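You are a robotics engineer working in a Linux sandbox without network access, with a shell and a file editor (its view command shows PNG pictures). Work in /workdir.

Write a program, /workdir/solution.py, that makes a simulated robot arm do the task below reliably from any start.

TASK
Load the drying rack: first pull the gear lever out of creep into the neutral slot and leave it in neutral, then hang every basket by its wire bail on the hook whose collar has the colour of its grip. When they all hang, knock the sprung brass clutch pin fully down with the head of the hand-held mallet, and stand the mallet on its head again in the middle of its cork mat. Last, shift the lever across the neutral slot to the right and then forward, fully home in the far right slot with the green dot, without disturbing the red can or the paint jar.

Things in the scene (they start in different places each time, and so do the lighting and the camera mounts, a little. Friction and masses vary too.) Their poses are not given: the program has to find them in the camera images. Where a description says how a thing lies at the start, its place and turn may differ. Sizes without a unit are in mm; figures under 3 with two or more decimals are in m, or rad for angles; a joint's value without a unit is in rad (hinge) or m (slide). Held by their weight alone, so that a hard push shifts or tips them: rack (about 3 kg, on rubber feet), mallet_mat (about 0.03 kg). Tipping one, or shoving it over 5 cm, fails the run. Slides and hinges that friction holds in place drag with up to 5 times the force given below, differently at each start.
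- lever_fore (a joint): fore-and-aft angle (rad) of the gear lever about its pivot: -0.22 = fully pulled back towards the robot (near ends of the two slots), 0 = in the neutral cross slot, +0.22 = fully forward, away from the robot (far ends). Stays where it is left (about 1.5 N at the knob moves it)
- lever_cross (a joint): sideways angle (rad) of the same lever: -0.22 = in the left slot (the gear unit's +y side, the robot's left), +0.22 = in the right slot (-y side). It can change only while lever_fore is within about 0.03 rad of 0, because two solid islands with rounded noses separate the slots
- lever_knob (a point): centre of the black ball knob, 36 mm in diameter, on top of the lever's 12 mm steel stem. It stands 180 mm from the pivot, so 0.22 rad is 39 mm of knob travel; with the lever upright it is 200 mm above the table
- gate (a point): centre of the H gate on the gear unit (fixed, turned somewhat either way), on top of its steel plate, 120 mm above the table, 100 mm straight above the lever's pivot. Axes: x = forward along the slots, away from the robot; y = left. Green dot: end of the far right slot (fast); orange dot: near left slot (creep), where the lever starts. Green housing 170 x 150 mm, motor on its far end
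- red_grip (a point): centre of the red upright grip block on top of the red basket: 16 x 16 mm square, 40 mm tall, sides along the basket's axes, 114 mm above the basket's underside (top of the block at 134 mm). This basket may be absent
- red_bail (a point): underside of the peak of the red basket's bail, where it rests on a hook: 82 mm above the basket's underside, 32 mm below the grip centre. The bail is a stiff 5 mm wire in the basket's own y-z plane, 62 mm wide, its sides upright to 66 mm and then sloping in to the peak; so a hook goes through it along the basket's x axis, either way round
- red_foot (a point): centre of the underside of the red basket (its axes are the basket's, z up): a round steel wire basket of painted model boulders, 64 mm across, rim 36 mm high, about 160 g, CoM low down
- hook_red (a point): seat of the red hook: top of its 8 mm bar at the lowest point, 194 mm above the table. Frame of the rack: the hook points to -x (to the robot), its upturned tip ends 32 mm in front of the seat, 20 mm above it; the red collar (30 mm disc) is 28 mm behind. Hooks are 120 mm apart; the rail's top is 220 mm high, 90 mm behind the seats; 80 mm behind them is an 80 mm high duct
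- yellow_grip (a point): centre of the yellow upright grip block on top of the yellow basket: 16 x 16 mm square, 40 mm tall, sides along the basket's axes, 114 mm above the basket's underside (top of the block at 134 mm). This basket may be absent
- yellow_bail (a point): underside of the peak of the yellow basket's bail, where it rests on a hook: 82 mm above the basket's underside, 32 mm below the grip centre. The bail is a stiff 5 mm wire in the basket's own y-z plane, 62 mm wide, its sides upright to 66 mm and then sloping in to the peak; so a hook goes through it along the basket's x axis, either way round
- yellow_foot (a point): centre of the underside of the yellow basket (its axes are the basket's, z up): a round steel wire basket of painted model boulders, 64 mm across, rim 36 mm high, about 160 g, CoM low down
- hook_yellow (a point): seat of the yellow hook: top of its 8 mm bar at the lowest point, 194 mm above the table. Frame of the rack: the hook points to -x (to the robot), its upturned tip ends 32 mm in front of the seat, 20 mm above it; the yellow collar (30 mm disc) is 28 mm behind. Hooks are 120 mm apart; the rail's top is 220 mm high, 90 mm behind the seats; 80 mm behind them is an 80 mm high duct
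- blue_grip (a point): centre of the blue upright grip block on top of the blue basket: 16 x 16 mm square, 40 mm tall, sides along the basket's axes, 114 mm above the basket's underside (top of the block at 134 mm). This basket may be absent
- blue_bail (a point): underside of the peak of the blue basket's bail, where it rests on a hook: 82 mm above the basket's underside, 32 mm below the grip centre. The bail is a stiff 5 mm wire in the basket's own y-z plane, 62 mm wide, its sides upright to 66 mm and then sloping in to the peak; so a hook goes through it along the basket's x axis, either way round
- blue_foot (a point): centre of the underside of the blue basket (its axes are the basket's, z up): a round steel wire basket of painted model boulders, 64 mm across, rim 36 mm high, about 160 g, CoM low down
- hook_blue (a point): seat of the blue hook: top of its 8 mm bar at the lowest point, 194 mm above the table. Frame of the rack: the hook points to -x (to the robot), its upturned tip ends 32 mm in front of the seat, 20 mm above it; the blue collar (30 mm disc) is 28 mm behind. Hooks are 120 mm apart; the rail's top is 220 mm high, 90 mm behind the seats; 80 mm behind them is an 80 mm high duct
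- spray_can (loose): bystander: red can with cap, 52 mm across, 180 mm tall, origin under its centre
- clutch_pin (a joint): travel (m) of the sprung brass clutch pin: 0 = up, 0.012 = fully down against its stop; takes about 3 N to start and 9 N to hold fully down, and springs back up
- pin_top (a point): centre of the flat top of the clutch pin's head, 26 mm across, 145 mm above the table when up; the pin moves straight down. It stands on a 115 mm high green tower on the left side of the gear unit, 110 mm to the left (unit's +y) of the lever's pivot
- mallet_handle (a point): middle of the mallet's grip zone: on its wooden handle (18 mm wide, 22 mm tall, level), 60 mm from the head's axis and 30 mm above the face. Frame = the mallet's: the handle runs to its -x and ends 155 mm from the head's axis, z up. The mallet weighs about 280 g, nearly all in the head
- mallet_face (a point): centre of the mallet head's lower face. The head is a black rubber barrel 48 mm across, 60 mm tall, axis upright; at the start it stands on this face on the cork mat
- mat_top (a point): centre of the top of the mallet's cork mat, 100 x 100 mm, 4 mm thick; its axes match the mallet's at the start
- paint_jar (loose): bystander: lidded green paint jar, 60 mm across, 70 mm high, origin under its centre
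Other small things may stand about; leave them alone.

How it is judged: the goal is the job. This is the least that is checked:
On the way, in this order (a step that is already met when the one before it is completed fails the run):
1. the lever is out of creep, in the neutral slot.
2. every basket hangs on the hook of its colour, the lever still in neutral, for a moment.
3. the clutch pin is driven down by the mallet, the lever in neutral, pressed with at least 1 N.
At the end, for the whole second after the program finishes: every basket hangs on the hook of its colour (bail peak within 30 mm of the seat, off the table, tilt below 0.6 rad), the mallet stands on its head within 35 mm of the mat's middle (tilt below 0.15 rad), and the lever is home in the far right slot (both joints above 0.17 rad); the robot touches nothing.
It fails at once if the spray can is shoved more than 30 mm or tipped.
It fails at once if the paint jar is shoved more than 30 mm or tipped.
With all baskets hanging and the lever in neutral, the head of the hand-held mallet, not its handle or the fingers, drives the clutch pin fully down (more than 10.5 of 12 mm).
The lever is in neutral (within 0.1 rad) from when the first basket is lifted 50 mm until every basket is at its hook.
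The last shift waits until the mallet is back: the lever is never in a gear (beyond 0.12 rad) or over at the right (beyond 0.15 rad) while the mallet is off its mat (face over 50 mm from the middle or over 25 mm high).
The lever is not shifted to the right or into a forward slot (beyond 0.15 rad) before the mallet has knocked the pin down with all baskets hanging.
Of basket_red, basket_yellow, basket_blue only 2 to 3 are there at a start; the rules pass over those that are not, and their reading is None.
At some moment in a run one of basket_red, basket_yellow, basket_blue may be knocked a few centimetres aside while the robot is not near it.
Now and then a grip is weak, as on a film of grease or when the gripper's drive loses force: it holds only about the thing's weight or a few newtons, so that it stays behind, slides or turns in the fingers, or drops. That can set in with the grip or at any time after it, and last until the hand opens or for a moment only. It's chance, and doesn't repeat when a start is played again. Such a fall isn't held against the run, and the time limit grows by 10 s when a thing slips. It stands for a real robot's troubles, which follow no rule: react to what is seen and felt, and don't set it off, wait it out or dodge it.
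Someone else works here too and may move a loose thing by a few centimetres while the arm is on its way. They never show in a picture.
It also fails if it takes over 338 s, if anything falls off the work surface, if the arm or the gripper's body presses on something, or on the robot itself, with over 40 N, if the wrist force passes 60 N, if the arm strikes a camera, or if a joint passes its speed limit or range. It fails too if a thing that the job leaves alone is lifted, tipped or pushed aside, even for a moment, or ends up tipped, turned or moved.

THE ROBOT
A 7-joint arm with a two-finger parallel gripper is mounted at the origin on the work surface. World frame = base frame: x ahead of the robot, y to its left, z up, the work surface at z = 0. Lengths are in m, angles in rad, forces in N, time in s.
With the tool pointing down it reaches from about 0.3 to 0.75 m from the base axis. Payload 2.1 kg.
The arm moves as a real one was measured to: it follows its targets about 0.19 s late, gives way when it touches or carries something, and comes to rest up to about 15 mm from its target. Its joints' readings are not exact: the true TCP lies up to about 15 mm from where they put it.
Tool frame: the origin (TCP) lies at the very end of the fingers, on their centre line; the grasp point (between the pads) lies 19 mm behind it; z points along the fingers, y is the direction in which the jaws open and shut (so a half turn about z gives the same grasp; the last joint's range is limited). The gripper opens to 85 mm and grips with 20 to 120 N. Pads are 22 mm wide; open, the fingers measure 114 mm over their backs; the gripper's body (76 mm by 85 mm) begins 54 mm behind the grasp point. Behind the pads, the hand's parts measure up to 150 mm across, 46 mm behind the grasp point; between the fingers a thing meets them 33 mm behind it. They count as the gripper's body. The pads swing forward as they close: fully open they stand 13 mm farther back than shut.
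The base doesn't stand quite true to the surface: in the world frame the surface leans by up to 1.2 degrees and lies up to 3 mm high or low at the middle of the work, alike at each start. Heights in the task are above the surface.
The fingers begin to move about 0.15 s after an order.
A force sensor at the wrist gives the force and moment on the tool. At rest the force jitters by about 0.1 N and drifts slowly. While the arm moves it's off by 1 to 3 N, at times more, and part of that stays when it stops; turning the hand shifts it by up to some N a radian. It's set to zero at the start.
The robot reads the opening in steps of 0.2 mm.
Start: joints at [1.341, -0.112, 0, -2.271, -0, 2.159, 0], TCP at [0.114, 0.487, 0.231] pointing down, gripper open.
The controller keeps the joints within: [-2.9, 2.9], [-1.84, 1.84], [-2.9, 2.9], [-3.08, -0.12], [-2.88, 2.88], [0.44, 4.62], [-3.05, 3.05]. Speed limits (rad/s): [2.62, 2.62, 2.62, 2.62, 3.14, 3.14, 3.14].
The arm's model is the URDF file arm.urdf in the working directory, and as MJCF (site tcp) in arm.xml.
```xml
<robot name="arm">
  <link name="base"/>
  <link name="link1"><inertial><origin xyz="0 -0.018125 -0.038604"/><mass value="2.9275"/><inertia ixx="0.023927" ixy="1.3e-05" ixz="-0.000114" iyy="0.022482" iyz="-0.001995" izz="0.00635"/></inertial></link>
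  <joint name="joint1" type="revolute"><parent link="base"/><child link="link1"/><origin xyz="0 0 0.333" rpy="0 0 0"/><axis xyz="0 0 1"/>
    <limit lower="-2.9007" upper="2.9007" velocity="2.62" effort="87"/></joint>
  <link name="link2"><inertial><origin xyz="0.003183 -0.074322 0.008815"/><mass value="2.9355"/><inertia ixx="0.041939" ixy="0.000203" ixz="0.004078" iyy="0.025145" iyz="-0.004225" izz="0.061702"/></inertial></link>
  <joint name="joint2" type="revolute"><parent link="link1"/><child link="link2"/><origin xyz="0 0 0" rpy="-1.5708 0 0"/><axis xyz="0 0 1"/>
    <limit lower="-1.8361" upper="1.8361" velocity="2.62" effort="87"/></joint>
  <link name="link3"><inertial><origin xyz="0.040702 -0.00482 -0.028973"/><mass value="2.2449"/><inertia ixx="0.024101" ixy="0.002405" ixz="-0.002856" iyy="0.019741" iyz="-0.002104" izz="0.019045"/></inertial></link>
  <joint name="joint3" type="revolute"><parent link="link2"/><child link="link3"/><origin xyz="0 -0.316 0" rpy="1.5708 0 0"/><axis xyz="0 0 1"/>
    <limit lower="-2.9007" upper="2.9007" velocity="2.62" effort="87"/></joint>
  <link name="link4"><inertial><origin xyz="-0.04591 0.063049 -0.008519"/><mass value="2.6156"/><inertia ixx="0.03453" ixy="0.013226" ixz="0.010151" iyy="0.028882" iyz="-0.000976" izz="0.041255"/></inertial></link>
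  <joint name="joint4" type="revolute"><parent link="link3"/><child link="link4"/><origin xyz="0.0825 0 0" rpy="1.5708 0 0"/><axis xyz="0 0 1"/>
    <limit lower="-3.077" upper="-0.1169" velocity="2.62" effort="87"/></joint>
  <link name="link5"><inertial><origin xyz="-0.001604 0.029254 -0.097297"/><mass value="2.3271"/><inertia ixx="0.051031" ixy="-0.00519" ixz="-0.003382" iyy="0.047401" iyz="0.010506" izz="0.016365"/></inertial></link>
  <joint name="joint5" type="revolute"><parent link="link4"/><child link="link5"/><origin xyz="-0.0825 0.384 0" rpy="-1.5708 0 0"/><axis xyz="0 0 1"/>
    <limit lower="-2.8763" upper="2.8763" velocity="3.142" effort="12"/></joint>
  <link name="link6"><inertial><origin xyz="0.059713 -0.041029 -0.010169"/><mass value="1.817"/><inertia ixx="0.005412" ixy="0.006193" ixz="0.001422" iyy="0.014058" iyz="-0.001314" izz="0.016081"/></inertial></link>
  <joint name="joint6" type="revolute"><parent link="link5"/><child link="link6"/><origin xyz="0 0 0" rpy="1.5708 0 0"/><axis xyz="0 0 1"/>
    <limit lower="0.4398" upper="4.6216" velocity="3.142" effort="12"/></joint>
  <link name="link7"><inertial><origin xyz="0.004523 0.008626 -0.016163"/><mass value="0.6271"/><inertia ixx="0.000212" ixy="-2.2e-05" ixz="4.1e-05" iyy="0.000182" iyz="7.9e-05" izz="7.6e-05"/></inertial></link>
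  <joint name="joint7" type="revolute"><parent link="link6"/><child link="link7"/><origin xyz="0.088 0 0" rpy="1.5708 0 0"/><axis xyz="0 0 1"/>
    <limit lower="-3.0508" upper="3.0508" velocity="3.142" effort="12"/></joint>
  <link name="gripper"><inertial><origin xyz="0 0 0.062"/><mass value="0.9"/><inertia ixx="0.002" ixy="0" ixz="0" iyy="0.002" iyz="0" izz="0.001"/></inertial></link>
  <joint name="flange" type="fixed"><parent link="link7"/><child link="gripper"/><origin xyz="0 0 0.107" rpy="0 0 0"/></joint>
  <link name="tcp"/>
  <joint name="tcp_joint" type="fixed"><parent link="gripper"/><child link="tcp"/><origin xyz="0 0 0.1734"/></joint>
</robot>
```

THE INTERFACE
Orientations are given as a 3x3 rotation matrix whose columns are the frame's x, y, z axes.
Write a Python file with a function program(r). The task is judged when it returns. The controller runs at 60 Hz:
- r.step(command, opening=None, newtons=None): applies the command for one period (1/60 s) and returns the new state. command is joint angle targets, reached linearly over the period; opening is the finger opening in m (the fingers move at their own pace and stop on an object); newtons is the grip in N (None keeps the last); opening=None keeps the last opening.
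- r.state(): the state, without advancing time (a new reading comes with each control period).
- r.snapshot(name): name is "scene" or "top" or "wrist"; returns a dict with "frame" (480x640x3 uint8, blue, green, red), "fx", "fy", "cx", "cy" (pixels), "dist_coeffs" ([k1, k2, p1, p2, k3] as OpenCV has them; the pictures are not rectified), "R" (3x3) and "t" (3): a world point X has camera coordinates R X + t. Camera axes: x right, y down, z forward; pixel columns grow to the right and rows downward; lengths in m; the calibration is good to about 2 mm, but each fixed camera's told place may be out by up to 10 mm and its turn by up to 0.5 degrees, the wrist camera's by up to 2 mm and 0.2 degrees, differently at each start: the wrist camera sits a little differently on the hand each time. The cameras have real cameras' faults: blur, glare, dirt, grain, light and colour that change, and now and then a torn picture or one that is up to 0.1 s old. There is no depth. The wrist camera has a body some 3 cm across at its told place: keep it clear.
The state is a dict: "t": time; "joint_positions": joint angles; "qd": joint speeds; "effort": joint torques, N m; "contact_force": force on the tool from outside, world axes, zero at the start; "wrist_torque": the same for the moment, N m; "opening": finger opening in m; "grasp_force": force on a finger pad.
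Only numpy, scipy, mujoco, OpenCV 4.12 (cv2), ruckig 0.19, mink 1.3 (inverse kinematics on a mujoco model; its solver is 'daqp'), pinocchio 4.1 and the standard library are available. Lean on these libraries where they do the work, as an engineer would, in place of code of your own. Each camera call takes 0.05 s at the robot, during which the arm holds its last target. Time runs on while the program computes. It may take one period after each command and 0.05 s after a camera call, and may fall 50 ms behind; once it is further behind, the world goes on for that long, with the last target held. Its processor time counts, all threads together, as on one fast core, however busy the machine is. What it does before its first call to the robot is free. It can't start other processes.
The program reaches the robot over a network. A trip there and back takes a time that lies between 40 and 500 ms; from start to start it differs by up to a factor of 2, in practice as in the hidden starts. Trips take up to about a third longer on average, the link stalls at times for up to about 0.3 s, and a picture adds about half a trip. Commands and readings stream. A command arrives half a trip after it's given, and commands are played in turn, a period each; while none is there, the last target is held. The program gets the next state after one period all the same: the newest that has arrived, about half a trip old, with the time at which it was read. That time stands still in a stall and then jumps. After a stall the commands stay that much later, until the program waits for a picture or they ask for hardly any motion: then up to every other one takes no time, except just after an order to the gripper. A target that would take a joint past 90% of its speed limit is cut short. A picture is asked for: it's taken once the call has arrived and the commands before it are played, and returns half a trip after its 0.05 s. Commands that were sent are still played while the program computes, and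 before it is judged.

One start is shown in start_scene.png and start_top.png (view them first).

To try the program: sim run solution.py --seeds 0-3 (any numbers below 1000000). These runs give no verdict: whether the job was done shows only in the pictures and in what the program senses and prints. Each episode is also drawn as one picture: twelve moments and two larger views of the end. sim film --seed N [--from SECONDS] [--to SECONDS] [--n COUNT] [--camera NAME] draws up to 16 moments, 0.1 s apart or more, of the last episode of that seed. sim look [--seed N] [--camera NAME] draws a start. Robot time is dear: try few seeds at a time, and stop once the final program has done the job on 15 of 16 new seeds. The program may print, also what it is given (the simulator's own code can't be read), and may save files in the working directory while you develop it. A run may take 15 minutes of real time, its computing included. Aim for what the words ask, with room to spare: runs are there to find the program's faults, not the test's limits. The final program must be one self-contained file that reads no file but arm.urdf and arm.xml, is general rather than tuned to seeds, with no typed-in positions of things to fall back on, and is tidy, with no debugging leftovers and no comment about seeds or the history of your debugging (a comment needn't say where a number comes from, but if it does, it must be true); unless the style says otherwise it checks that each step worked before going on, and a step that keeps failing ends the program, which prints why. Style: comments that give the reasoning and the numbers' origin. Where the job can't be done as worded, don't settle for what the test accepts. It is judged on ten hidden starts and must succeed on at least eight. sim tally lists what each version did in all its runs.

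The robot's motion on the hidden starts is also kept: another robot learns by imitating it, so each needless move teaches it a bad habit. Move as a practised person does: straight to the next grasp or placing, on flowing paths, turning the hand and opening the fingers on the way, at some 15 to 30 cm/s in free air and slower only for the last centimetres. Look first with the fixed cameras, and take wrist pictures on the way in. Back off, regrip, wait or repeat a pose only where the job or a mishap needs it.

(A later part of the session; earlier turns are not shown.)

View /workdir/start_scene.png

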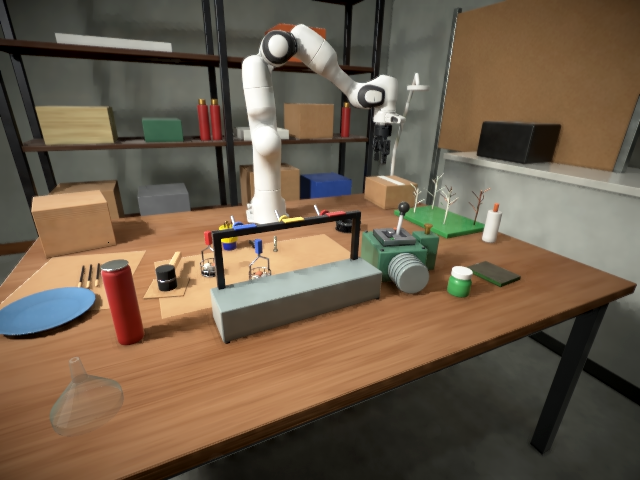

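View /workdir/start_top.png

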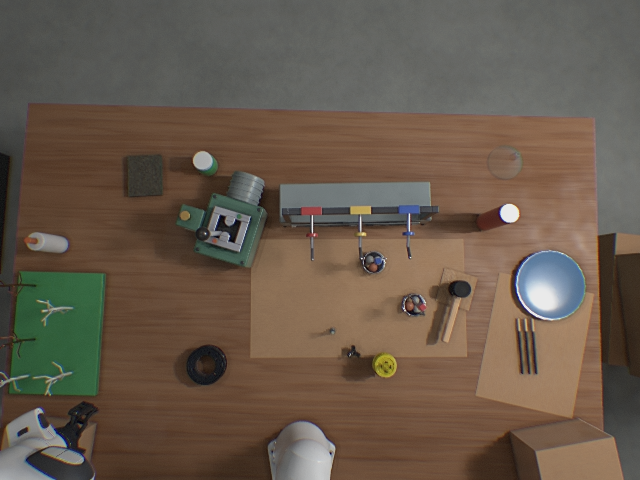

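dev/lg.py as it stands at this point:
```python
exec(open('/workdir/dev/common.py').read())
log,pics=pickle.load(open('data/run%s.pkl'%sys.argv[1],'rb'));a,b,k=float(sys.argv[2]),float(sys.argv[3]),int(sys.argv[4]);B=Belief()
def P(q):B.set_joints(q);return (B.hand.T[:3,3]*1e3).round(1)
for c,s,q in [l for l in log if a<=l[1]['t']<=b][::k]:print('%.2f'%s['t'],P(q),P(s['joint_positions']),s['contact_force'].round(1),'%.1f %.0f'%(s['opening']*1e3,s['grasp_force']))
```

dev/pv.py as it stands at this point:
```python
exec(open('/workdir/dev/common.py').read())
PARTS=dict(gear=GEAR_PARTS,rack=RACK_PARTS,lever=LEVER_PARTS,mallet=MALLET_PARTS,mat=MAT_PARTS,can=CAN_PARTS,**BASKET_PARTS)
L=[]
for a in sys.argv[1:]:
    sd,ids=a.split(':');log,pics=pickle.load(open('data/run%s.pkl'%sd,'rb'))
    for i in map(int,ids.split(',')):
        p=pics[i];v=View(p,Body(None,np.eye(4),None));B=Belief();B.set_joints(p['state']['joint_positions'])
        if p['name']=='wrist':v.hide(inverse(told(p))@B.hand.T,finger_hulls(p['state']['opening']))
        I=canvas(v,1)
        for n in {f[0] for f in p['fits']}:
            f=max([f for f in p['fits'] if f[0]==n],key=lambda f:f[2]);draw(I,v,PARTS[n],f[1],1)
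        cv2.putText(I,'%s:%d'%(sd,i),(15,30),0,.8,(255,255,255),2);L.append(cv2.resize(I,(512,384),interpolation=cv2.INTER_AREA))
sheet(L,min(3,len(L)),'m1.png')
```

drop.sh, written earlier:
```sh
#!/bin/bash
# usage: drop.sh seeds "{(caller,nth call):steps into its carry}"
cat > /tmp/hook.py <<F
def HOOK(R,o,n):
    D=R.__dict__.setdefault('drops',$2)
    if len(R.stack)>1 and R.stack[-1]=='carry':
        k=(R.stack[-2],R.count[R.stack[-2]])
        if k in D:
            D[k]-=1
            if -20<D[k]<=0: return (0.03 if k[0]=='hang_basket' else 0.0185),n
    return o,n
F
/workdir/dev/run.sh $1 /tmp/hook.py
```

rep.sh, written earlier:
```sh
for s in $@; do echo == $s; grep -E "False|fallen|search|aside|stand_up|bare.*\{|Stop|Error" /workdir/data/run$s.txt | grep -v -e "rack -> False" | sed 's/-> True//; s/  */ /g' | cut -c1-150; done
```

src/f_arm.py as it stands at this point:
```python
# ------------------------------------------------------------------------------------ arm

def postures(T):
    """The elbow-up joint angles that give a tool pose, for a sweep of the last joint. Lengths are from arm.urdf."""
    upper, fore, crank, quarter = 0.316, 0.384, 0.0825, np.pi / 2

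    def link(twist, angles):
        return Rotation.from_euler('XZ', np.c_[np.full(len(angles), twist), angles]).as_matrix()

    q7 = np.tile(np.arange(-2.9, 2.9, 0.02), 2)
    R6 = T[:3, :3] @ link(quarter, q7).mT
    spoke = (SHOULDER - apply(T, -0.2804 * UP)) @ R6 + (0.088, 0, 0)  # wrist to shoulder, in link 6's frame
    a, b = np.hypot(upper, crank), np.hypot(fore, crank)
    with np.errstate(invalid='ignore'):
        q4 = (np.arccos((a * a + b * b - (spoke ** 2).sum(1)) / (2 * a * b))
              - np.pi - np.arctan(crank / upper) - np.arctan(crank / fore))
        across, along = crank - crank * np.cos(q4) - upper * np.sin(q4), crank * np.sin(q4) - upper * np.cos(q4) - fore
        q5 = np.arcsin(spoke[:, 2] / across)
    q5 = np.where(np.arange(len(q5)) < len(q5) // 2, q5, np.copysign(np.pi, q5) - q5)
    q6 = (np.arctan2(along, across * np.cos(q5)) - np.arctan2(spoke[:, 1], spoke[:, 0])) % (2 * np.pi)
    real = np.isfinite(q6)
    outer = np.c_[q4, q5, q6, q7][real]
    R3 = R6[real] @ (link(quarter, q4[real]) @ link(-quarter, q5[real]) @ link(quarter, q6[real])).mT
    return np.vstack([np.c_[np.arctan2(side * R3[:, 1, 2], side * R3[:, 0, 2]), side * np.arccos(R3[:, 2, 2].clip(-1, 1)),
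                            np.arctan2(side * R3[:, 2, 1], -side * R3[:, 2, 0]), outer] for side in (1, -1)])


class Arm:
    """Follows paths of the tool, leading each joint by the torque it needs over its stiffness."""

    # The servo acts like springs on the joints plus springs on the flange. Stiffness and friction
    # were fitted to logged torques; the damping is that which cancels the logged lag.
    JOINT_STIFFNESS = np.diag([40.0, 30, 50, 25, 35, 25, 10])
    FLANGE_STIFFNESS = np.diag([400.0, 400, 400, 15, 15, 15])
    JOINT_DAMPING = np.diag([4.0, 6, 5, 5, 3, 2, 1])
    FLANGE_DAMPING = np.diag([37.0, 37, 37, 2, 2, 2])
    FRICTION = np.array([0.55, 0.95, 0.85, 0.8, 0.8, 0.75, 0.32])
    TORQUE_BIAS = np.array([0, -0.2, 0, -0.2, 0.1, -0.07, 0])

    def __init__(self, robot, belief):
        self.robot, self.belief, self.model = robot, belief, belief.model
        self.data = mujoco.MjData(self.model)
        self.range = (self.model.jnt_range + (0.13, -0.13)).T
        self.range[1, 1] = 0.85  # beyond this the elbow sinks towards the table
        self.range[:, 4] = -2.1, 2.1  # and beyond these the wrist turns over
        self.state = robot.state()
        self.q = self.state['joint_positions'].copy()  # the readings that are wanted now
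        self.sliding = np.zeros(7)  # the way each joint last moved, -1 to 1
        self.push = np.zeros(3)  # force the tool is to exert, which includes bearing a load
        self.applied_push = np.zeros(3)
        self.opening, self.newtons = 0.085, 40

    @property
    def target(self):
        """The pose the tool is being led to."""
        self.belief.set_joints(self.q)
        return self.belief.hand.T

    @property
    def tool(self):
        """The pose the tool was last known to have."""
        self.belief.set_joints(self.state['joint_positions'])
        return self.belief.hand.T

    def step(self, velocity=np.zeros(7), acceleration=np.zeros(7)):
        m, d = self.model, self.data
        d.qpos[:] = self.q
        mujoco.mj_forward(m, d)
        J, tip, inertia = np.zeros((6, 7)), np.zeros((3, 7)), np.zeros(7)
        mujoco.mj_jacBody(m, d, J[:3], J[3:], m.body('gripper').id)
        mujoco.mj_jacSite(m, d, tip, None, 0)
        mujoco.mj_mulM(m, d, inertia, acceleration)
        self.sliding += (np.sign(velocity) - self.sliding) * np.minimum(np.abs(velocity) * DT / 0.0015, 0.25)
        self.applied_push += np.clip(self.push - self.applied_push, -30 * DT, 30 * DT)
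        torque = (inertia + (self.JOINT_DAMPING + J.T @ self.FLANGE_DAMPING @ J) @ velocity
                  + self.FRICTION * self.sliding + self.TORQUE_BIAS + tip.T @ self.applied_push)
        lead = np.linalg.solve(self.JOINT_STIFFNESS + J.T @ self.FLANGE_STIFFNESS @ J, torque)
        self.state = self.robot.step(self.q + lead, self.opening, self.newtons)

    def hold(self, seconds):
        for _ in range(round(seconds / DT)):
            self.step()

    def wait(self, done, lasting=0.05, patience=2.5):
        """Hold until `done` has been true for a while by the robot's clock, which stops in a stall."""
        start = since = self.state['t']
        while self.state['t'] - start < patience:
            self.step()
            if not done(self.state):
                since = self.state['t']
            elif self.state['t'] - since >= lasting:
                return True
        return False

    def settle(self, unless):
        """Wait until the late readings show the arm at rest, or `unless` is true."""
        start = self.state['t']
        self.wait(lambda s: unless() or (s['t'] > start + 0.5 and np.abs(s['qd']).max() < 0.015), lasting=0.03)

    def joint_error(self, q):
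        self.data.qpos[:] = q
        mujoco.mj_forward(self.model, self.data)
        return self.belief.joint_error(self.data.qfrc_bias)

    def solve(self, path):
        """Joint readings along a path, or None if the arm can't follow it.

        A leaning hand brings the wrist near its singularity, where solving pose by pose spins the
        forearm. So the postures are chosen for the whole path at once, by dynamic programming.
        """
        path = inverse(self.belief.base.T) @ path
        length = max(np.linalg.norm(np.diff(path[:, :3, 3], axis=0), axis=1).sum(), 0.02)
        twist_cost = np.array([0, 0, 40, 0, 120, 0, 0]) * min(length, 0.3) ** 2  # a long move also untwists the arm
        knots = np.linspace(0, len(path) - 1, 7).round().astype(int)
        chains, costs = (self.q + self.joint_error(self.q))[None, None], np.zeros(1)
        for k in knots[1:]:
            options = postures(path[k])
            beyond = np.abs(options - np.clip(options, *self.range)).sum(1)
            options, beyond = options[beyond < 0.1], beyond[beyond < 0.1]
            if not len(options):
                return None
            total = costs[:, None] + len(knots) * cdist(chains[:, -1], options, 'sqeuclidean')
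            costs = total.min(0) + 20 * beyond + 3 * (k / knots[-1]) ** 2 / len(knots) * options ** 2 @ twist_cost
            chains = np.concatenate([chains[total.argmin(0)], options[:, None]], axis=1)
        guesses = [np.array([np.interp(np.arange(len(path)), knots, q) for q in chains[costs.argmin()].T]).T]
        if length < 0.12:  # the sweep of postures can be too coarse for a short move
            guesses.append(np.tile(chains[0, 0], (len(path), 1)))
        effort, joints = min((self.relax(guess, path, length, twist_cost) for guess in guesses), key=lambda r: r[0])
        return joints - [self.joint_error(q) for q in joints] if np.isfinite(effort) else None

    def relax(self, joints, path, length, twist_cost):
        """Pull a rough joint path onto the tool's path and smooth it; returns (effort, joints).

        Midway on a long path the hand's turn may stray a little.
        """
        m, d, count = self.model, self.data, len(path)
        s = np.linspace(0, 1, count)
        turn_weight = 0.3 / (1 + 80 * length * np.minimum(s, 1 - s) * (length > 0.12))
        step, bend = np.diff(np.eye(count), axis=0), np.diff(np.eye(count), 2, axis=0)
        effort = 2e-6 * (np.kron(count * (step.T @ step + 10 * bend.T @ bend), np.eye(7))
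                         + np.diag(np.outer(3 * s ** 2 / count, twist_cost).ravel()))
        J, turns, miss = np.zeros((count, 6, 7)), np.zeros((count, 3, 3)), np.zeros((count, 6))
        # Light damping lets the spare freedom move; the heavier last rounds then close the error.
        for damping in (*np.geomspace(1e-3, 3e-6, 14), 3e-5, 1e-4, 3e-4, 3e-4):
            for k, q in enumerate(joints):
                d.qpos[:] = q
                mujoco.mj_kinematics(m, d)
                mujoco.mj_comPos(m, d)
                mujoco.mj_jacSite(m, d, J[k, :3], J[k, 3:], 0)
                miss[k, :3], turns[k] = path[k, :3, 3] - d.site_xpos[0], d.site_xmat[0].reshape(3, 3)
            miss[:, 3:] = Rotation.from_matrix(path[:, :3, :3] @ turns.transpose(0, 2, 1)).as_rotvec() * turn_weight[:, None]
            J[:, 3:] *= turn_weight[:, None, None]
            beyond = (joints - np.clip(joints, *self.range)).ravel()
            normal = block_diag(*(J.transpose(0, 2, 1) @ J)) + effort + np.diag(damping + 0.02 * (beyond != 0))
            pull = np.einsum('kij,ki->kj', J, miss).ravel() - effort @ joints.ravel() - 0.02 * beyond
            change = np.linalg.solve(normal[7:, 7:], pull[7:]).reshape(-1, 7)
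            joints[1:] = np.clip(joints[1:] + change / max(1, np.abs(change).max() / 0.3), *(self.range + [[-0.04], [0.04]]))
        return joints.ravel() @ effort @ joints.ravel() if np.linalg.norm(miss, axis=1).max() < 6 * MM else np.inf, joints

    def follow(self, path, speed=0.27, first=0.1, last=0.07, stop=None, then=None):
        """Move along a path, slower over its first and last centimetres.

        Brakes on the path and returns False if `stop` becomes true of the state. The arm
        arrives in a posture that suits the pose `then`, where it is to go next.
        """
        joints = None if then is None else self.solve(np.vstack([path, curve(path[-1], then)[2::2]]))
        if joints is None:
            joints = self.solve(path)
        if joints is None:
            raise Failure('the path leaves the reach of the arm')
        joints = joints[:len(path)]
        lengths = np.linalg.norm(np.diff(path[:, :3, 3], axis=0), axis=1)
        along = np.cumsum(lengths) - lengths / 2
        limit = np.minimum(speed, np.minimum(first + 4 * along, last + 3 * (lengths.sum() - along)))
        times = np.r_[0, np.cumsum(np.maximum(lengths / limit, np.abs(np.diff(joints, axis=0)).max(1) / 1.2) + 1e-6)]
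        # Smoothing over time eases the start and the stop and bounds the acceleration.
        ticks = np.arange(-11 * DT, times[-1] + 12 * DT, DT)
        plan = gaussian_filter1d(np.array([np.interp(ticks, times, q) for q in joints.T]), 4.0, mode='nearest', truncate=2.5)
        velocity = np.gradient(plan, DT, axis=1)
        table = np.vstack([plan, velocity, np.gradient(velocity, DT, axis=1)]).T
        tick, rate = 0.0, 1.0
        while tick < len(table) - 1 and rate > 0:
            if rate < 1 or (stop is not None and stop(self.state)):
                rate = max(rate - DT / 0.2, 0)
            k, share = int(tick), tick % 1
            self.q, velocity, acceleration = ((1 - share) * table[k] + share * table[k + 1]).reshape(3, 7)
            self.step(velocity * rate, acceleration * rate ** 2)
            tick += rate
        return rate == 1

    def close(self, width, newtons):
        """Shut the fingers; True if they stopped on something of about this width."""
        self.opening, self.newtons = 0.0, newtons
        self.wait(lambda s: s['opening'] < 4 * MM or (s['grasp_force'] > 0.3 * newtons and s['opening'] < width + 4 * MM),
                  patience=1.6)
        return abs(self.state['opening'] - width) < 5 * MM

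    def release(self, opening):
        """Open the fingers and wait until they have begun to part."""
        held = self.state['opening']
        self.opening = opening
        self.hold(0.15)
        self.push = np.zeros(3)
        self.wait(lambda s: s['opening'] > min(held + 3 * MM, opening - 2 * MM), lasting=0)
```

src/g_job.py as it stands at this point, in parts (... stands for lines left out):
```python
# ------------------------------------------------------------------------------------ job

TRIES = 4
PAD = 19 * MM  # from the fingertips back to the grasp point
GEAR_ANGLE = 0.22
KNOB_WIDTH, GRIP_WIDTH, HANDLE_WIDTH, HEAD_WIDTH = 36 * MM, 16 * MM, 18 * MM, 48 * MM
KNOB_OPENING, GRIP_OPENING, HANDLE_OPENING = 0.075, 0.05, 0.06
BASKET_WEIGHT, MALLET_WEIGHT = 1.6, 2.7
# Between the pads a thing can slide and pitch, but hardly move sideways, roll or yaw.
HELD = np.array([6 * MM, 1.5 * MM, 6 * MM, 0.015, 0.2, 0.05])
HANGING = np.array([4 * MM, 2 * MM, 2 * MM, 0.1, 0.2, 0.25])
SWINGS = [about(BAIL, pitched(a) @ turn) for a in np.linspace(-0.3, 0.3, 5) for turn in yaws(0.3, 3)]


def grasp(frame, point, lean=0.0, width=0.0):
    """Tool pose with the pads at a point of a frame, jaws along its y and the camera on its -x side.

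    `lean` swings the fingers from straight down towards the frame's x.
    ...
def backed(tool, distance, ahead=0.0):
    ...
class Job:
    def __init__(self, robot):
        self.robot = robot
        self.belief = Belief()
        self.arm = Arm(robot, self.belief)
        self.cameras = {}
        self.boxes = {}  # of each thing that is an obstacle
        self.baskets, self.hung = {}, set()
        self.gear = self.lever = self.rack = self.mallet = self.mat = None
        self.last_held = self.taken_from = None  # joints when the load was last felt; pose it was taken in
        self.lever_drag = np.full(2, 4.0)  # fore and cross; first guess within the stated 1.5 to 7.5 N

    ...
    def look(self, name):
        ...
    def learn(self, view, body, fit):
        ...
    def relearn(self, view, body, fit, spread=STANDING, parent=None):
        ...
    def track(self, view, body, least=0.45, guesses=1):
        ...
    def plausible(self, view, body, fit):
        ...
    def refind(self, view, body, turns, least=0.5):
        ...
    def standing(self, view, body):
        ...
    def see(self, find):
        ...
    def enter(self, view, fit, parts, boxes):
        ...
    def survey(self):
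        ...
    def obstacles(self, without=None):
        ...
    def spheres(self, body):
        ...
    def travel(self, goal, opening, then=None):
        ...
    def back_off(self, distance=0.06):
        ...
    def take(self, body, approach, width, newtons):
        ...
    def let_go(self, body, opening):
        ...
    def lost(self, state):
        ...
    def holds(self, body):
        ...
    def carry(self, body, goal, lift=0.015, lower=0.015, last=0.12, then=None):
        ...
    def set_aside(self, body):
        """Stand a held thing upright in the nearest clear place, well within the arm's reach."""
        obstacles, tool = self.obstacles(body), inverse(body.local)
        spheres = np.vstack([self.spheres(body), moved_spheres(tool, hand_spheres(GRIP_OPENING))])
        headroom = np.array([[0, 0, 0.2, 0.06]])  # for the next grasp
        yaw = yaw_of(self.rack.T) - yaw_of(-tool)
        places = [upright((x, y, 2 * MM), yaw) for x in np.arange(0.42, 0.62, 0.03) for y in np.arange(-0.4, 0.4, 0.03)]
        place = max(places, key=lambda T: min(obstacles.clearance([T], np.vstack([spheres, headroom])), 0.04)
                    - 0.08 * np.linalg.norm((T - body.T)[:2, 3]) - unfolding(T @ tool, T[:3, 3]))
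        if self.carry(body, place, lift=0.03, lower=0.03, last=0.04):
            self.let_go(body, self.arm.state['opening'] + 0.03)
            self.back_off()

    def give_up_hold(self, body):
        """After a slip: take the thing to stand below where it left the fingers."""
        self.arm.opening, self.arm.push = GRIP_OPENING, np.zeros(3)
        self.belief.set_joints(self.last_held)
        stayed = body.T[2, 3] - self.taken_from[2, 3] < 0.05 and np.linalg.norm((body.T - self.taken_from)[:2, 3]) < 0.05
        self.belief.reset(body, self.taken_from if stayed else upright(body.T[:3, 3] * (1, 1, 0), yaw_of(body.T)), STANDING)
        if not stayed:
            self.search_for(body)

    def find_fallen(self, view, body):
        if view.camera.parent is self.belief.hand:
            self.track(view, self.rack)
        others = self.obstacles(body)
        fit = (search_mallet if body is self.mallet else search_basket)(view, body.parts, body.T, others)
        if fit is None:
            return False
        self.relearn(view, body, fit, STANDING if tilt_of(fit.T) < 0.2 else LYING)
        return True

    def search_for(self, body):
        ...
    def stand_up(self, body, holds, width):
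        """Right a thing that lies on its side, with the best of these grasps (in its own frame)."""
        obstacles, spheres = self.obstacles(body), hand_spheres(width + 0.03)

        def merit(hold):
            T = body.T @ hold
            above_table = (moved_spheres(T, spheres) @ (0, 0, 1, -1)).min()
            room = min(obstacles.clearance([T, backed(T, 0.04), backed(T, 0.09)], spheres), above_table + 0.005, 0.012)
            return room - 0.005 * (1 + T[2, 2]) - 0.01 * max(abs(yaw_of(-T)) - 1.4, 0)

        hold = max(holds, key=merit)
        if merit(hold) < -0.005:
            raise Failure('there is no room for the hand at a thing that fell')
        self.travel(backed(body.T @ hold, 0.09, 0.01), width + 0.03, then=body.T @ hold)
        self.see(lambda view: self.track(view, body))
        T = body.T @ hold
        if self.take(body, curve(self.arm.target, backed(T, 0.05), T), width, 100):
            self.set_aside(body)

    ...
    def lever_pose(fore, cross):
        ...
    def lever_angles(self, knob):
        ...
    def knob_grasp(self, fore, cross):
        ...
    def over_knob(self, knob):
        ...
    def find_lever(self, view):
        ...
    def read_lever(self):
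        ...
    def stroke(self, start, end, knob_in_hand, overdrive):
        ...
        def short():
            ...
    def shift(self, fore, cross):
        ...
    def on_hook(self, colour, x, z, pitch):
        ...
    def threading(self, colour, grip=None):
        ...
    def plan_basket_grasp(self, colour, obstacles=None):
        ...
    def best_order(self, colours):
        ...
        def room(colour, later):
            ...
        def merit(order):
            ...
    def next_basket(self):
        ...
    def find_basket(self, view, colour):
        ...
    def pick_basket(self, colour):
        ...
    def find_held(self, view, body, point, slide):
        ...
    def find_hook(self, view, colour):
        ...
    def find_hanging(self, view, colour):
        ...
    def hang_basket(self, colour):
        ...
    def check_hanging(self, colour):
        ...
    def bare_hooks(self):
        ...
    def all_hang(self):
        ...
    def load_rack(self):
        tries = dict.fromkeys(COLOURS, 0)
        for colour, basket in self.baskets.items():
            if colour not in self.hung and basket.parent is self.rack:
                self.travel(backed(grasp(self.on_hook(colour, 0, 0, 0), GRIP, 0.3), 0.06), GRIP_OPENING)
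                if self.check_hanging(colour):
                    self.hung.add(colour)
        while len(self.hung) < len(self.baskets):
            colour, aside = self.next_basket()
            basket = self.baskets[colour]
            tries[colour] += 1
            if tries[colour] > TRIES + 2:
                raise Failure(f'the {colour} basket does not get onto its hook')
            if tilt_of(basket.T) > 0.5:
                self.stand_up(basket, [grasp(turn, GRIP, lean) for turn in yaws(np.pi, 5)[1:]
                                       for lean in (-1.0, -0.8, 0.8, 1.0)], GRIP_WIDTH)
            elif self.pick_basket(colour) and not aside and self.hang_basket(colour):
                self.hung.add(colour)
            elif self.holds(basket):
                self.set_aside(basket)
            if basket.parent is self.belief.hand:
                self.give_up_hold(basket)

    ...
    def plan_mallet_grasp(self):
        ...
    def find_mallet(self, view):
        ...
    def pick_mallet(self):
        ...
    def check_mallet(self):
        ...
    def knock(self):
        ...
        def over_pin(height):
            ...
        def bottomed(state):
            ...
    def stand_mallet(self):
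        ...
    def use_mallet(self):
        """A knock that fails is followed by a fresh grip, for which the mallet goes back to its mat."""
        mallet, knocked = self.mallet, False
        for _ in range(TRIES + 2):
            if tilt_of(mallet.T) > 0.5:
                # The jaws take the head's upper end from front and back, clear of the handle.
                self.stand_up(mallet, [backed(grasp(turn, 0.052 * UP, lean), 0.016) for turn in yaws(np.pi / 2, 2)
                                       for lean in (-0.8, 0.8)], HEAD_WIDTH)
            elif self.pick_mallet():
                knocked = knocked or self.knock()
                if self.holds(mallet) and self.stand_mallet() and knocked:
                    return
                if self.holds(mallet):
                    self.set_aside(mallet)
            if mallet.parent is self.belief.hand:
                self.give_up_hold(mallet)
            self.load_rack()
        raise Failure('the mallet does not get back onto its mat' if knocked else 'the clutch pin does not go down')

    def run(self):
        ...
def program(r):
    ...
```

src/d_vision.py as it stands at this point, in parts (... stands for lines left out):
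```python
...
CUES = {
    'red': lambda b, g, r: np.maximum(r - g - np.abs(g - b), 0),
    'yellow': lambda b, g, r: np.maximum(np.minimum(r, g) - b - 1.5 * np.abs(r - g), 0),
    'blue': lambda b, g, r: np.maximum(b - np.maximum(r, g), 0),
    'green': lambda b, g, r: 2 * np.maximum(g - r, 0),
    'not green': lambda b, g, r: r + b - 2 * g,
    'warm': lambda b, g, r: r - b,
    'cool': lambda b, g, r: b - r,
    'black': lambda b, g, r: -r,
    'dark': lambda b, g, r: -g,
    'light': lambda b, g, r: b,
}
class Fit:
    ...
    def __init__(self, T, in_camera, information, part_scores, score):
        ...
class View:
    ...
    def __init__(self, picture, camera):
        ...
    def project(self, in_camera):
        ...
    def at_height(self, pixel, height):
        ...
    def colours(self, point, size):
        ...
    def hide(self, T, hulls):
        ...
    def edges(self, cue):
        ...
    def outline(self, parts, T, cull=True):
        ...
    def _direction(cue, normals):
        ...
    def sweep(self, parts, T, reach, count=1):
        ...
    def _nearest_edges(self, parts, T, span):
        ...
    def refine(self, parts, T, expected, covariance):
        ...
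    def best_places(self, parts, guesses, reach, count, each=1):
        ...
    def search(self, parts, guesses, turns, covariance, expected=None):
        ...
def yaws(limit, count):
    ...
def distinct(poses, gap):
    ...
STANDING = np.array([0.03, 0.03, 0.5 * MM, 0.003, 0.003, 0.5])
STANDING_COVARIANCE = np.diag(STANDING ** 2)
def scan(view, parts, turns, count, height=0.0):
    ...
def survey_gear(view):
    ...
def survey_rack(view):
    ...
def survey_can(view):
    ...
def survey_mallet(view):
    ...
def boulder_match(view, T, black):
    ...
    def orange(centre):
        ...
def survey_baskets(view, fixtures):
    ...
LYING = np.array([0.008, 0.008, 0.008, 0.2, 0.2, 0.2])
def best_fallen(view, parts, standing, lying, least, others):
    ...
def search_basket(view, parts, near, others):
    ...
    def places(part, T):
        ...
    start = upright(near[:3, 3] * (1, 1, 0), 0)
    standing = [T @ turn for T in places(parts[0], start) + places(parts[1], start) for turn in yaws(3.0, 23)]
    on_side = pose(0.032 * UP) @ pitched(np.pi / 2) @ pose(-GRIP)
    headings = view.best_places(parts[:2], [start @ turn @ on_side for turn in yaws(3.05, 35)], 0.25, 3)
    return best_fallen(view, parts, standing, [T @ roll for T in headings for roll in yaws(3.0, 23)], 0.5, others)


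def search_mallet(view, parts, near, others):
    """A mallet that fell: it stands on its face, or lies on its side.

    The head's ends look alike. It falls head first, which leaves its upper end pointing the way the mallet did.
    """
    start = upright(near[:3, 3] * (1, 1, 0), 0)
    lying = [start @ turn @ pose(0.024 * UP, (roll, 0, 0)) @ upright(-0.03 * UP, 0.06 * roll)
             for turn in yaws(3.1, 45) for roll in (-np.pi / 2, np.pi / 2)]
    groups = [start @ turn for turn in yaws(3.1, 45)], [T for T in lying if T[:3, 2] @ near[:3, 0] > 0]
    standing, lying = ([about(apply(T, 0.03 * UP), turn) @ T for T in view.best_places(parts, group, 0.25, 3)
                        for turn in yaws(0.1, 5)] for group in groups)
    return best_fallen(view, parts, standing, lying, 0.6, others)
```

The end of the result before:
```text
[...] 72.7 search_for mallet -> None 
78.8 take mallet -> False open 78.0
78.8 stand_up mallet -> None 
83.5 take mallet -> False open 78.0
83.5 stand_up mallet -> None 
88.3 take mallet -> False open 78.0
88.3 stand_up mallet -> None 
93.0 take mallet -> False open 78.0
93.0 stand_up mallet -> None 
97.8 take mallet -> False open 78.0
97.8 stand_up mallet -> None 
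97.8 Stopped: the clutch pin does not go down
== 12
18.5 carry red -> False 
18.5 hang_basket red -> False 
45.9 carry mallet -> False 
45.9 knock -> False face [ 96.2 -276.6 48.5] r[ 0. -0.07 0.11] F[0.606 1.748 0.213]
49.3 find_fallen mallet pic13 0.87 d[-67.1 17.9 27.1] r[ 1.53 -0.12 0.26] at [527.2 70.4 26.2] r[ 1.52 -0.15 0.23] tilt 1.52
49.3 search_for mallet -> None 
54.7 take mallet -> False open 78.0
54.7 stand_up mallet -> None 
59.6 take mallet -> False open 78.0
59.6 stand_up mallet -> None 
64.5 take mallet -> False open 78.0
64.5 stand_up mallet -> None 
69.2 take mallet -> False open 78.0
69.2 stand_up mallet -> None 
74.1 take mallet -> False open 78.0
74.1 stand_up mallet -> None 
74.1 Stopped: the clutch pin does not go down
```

```bash
cd /workdir; python dev/lg.py 12 52.2 54 7; grep -A4 search_for data/run12.txt; python dev/pv.py 12:13,14 2:18
```

View /workdir/m1.png

```text
52.21 [532.9   8.7  39.2] [525.1 -42.3  84.9] [ 1.6 -0.2  1.9] 78.0 0
52.31 [534.4  17.   31.1] [526.3 -30.8  75.6] [2.9 0.5 2. ] 78.0 0
52.45 [535.   20.6  27.5] [529.   -9.9  58.3] [2.3 1.6 0.1] 78.0 0
52.54 [535.1  21.   27.1] [530.5   0.6  50. ] [2.1 1.7 0.4] 78.0 0
52.64 [535.1  21.   27.1] [532.2   7.6  42.9] [1.5 1.2 1.6] 78.0 0
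52.75 [535.1  21.   27.1] [533.9  14.2  36.6] [2.5 1.2 1. ] 78.0 0
52.89 [535.1  21.   27.1] [534.5  19.9  30.7] [2.6 1.1 0.8] 78.0 0
53.00 [535.1  21.   27.1] [534.3  21.5  29. ] [2. 1. 1.] 78.0 0
53.14 [535.1  21.   27.1] [534.1  22.5  28. ] [1.9 1.2 1. ] 73.5 0
53.24 [535.1  21.   27.1] [534.   22.6  27.8] [1.8 1.  0.8] 59.4 0
53.36 [535.1  21.   27.1] [536.2  21.4  28.8] [-6.9 -4.5 17.8] 42.2 74
53.44 [535.1  21.   27.1] [536.2  21.1  29.5] [-4.9 -1.7 13.3] 38.9 99
53.59 [535.1  21.   27.1] [536.2  21.   29.7] [-4.7 -1.8 13.9] 38.4 99
53.70 [535.1  21.   27.1] [536.2  21.   29.8] [-4.8 -1.8 14. ] 38.2 99
53.77 [535.1  21.   27.1] [536.2  20.9  29.8] [-4.7 -1.6 14.1] 38.2 99
53.89 [535.1  21.   27.1] [536.2  21.   29.8] [-4.9 -1.4 13.9] 38.2 99
49.3 search_for mallet -> None 
49.3 give_up_hold mallet -> None 
50.7 travel -> None 
51.5 track mallet -> True pic14 0.67 d[-4.7 -1.6 -4.4] r[ 0.03  0.01 -0.02]
54.7 take mallet -> False open 78.0
```

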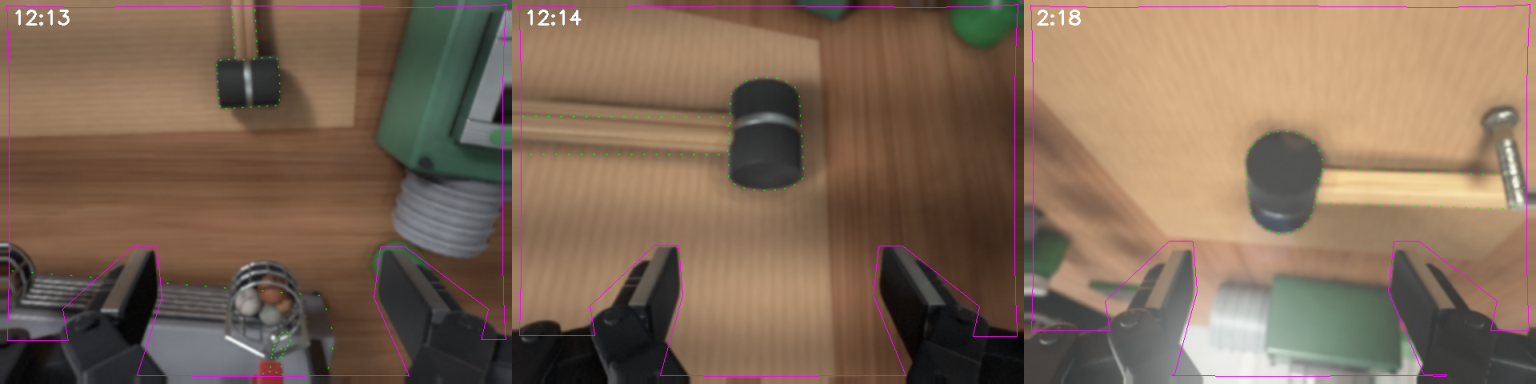

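```bash
cd /workdir; export OMP_NUM_THREADS=1; python - <<'E'
exec(open('dev/ed.py').read())
edit('src/f_arm.py',("""        if length < 0.12:  # the sweep of postures can be too coarse for a short move
            guesses.append(np.tile(chains[0, 0], (len(path), 1)))
""","""        # The sweep of postures is coarse near a singularity, so the straight way to the best end is tried too.
        end = options[(((options - chains[0, 0]) ** 2).sum(1) + options ** 2 @ twist_cost + 20 * beyond).argmin()]
        guesses.append(np.linspace(chains[0, 0], end, len(path)))
"""),("np.array([0, 0, 40, 0, 120, 0, 0]) * min","np.array([0, 0, 80, 0, 80, 0, 0]) * min"))
edit('src/g_job.py',("backed(grasp(turn, 0.052 * UP, lean), 0.016)","backed(grasp(turn, 0.058 * UP, lean, HEAD_WIDTH), 0.009)"),("18 * MM, 48 * MM","18 * MM, 46 * MM"),
("""        fit = (search_mallet if body is self.mallet else search_basket)(view, body.parts, body.T, others)
""","""        if body is self.mallet:
            # The head's ends look alike. It swings down forwards and topples the way it was travelling.
            fit = search_mallet(view, body.T, others, body.T[:3, 0] + self.last_heading)
        else:
            fit = search_basket(view, body.parts, body.T, others)
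"""),
("""        self.belief.set_joints(self.last_held)
""","""        stopped_at = self.arm.target[:3, 3]
        self.belief.set_joints(self.last_held)
        onwards = stopped_at - self.belief.hand.T[:3, 3]
        self.last_heading = onwards / (np.linalg.norm(onwards) + 0.01)
"""),
("        self.lever_drag = np","        self.last_heading = np.zeros(3)  # the way the hand was going when it lost its load\n        self.lever_drag = np"))
edit('src/d_vision.py',('''def search_mallet(view, parts, near, others):
    """A mallet that fell: it stands on its face, or lies on its side.

    The head's ends look alike. It falls head first, which leaves its upper end pointing the way the mallet did.
    """
    start =''','''def search_mallet(view, near, others, topple):
    """A mallet that fell: it stands on its face, or lies on its side with its upper end towards `topple`."""
    parts, start = MALLET_PARTS,'''),("@ near[:3, 0] > 0","@ topple > 0"))
E
python dev/t3.py | cut -c1-200; dev/drop.sh 12 "{('hang_basket',1):88,('knock',1):80}" | grep -v drawn; bash dev/rep.sh 12; dev/drop.sh 20 "{('hang_basket',2):75,('stand_mallet',1):110}" | grep -v drawn; bash dev/rep.sh 20
```

```text
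0 24s cpu2.4 v1.9 carry cl16 L18/16 q7=2.2 2.4s; carry cl9 L16/15 q1=2.1 2.6s; NOIK hang_basket q[-2.2 -1.   1.4 -2.  -1.9  4.5  1.9] fold 0.380/0.380/0.443 lean 0.3>0.3 yaw 0.1>0.1 [ 0.588 -0.058  0.
15 42s cpu2.8 v1.8 carry cl9 L20/17 q3=2.3 2.5s
21 48s cpu3.6 v2.2 take cl15 L13/8 q6=1.9 2.1s
26 16s cpu1.7 v1.7 NOIK hang_basket q[ 1.3  0.8 -1.7 -2.  -2.   4.4  2.2] fold 0.385/0.385/0.449 lean 0.3>0.3 yaw 0.2>0.2 [0.59  0.103 0.212]; FAIL the path leaves the reach of the arm
29 47s cpu3.4 v1.8 carry cl20 L16/15 q7=2.2 2.4s
40 50s cpu3.6 v2.1 carry cl3 L27/15 q3=2.0 2.6s
41 41s cpu2.9 v1.8 carry cl13 L17/16 q3=2.3 2.6s; IK hang_basket [0.003 0.009] [0.003 0.009]
61 48s cpu3.4 v2.3 carry cl9 L20/17 q7=2.4 2.8s
77 47s cpu3.4 v1.8 carry cl5 L34/26 q6=1.7 2.6s
4953.847846943497
seed 12: ran (54.07 s, 7.92 s of it while the program computed)
  peaks : {'wrist_N': 7.49, 'joint_speed': 0.44}; upsets: ['basket_red knocked at 13.1 s']
    52.5 Stopped: there is no room for the hand at a thing that fell
1 run
== 12
41.3 carry mallet -> False 
41.3 knock -> False face [ 96.6 -273. 49.7] r[ 0. -0.07 0.1 ] F[0.342 1.202 0.208]
44.7 find_fallen mallet -> False pic12 0.68 d[-0. 0. 0.] r[0. 0. 0.] at [595.1 51.6 0. ] r[ 0. 0. -0.04] tilt 0.00
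47.1 find_fallen mallet -> False pic13 0.69 d[0. 0. 0.] r[0. 0. 0.] at [595.1 51.6 0. ] r[ 0. 0. -0.04] tilt 0.00
49.4 find_fallen mallet -> False pic14 0.68 d[0. 0. 0.] r[0. 0. 0.] at [595.1 51.6 0. ] r[ 0. 0. -0.04] tilt 0.00
52.5 find_fallen mallet pic15 0.97 d[-107.6 2.3 23.8] r[-1.55 -0.18 -0.05] at [487.7 58.1 23.8] r[-1.56 -0.15 -0.08] tilt 1.56
52.5 search_for mallet -> None 
52.5 Stopped: there is no room for the hand at a thing that fell
seed 20: ran (59.67 s, 5.46 s of it while the program computed)
  peaks : {'wrist_N': 16.51, 'joint_speed': 0.45}; upsets: ['basket_red was moved 26 mm at 13.0 s']
    58.1 Stopped: there is no room for the hand at a thing that fell
1 run
== 20
28.6 hang_basket red -> False 
31.0 find_fallen red pic9 0.78 d[-24.2 83.8 0.3] r[-0. -0. -0.16] at [516. 115.1 0. ] r[-0. -0. -0.2] tilt 0.00
31.0 search_for red -> None 
54.7 carry mallet -> False 
54.7 stand_mallet -> False [-62.5 770.7 104.8] r[ 0. -0. 0.22]
58.1 find_fallen mallet pic16 0.94 d[17.7 69.3 24.6] r[-1.58 0.5 -0.68] at [553.3 75.6 24.4] r[-1.6 0.4 -0.58] tilt 1.62
58.1 search_for mallet -> None 
58.1 Stopped: there is no room for the hand at a thing that fell
```

```bash
cd /workdir; export OMP_NUM_THREADS=1; python - <<'E'
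exec(open('dev/ed.py').read())
edit('src/f_arm.py',("""            beyond = np.abs(options - np.clip(options, *self.range)).sum(1)
""","""            # Bent back farther than the hand's lean calls for, the wrist is on its way to turning over.
            options = options[options[:, 5] < 3.3 + np.pi - tilt_of(path[k])]
            beyond = np.abs(options - np.clip(options, *self.range)).sum(1)
"""),("""        effort, joints = min((self.relax(guess, path, length, twist_cost) for guess in guesses), key=lambda r: r[0])
        return joints - [self.joint_error(q) for q in joints] if np.isfinite(effort) else None
""","""        for slack in (80 * length if length > 0.12 else 0, 300 * length):
            effort, joints = min((self.relax(guess, path, slack, twist_cost) for guess in guesses), key=lambda r: r[0])
            if np.isfinite(effort):
                return joints - [self.joint_error(q) for q in joints]
        return None
"""),("def relax(self, joints, path, length, twist_cost)","def relax(self, joints, path, slack, twist_cost)"),("80 * length * np.minimum(s, 1 - s) * (length > 0.12))","slack * np.minimum(s, 1 - s))"),("Midway on a long path the hand's turn may stray a little.","`slack` lets the hand's turn stray a little midway."),("[0, 0, 80, 0, 80, 0, 0]","[0, 0, 60, 0, 100, 0, 0]"))
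edit('src/g_job.py',("for lean in (-0.8, 0.8)], HEAD_WIDTH)","for lean in RIGHTING_LEANS], HEAD_WIDTH)"),("for lean in (-1.0, -0.8, 0.8, 1.0)]","for lean in RIGHTING_LEANS]"),
("SWINGS = [","RIGHTING_LEANS = (-1.3, -1.05, -0.8, 0.8, 1.05, 1.3)  # a quarter turn is shared between picking up and setting down\nSWINGS = ["),
("room - 0.005 * (1 + T[2, 2]) -","room - 0.005 * (1 + hold[2, 2]) -"),("if merit(hold) < -0.005:","if merit(hold) < -0.008:"),
("grasp(turn, 0.058 * UP, lean, HEAD_WIDTH)","grasp(turn, 0.057 * UP, lean, HEAD_WIDTH)"),
("""        places = [upright((x, y, 2 * MM), yaw) for x in np.arange(0.42, 0.62, 0.03) for y in np.arange(-0.4, 0.4, 0.03)]
""","""        # Rather than lay the hand down near the table, leave the thing on its edge to drop upright.
        lean = np.arctan2(np.cross(UP, tool[:3, 1]) @ tool[:3, 2], -tool[2, 2])
        excess = lean - np.clip(lean, -0.9, 0.9)
        on_edge = pose((0.002 + 0.028 * abs(excess)) * UP, -excess * tool[:3, 1])
        places = [upright((x, y, 0), yaw) @ on_edge for x in np.arange(0.42, 0.62, 0.03) for y in np.arange(-0.4, 0.4, 0.03)]
"""))
s=open('src/d_vision.py').read();i=s.index("    parts, start = MALLET_PARTS,")
s=s[:i]+'''    middle = pose(-0.03 * UP)  # poses here are built around the middle of the head
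    on_face = pose(0.03 * UP), middle
    on_side = [(pose(0.024 * UP), pose(turn=(roll, 0, 0)) @ upright((0, 0, 0), 0.06 * roll) @ middle)
               for roll in (-np.pi / 2, np.pi / 2)]  # the handle's end drops to the table
    start = pose(near[:3, 3] * (1, 1, 0))
    rough = [start @ height @ turn @ rest for height, rest in (on_face, on_side[0]) for turn in yaws(1.3, 6)]
    heads = distinct([pose(apply(T, 0.03 * UP) * (1, 1, 0)) for T in view.best_places(MALLET_PARTS[:1], rough, 0.25, 24, 2)], 0.02)
    standing, lying = ([head @ height @ turn @ rest for head in heads[:3] for height, rest in ways for turn in yaws(3.1, 63)]
                       for ways in ([on_face], on_side))
    return best_fallen(view, MALLET_PARTS, standing, [T for T in lying if T[:3, 2] @ topple > 0], 0.72, others)


'''
open('src/d_vision.py','w').write(s)
E
python dev/t3.py | cut -c1-200; dev/drop.sh 12 "{('knock',1):80}" | grep -v drawn; bash dev/rep.sh 12; grep -A12 "stand_up" data/run12.txt | cut -c1-120
```

```text
0 47s cpu3.5 v2.7 carry cl16 L18/16 q7=2.1 2.4s
15 42s cpu2.7 v1.8 carry cl9 L20/17 q3=2.3 2.5s
21 48s cpu3.5 v2.2 take cl15 L13/8 q6=1.9 2.1s
29 47s cpu3.3 v1.8 carry cl20 L16/15 q7=2.2 2.4s
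40 50s cpu3.5 v2.1 carry cl3 L27/15 q3=2.0 2.5s
41 41s cpu2.9 v1.8 carry cl13 L17/16 q3=2.3 2.6s; IK hang_basket [0.003 0.009] [0.003 0.009]
61 48s cpu3.6 v2.3 travel cl19 L18/17 q3=2.1 2.2s
77 47s cpu3.5 v1.8 carry cl5 L34/26 q6=1.7 2.4s
5020.5970635892645
seed 12: ran (50.54 s, 3.76 s of it while the program computed)
  peaks : {'wrist_N': 10.08, 'joint_speed': 0.44}; upsets: ['basket_red knocked at 13.1 s']
    49.0 Stopped: the path leaves the reach of the arm
1 run
== 12
41.3 carry mallet -> False 
41.3 knock -> False face [ 96. -272.5 49.9] r[ 0. -0.07 0.1 ] F[0.017 0.931 0.736]
43.5 find_fallen mallet -> False pic12 0.70 d[-0. 0. 0.] r[0. 0. 0.] at [594.2 52.1 0. ] r[ 0. 0. -0.04] tilt 0.00
44.6 find_fallen mallet pic13 0.90 d[-93.6 -5.8 22.9] r[-1.59 -0.36 0.15] at [500.4 50. 22.9] r[-1.6 -0.33 0.12] tilt 1.63
44.6 search_for mallet -> None 
49.0 Stopped: the path leaves the reach of the arm
```

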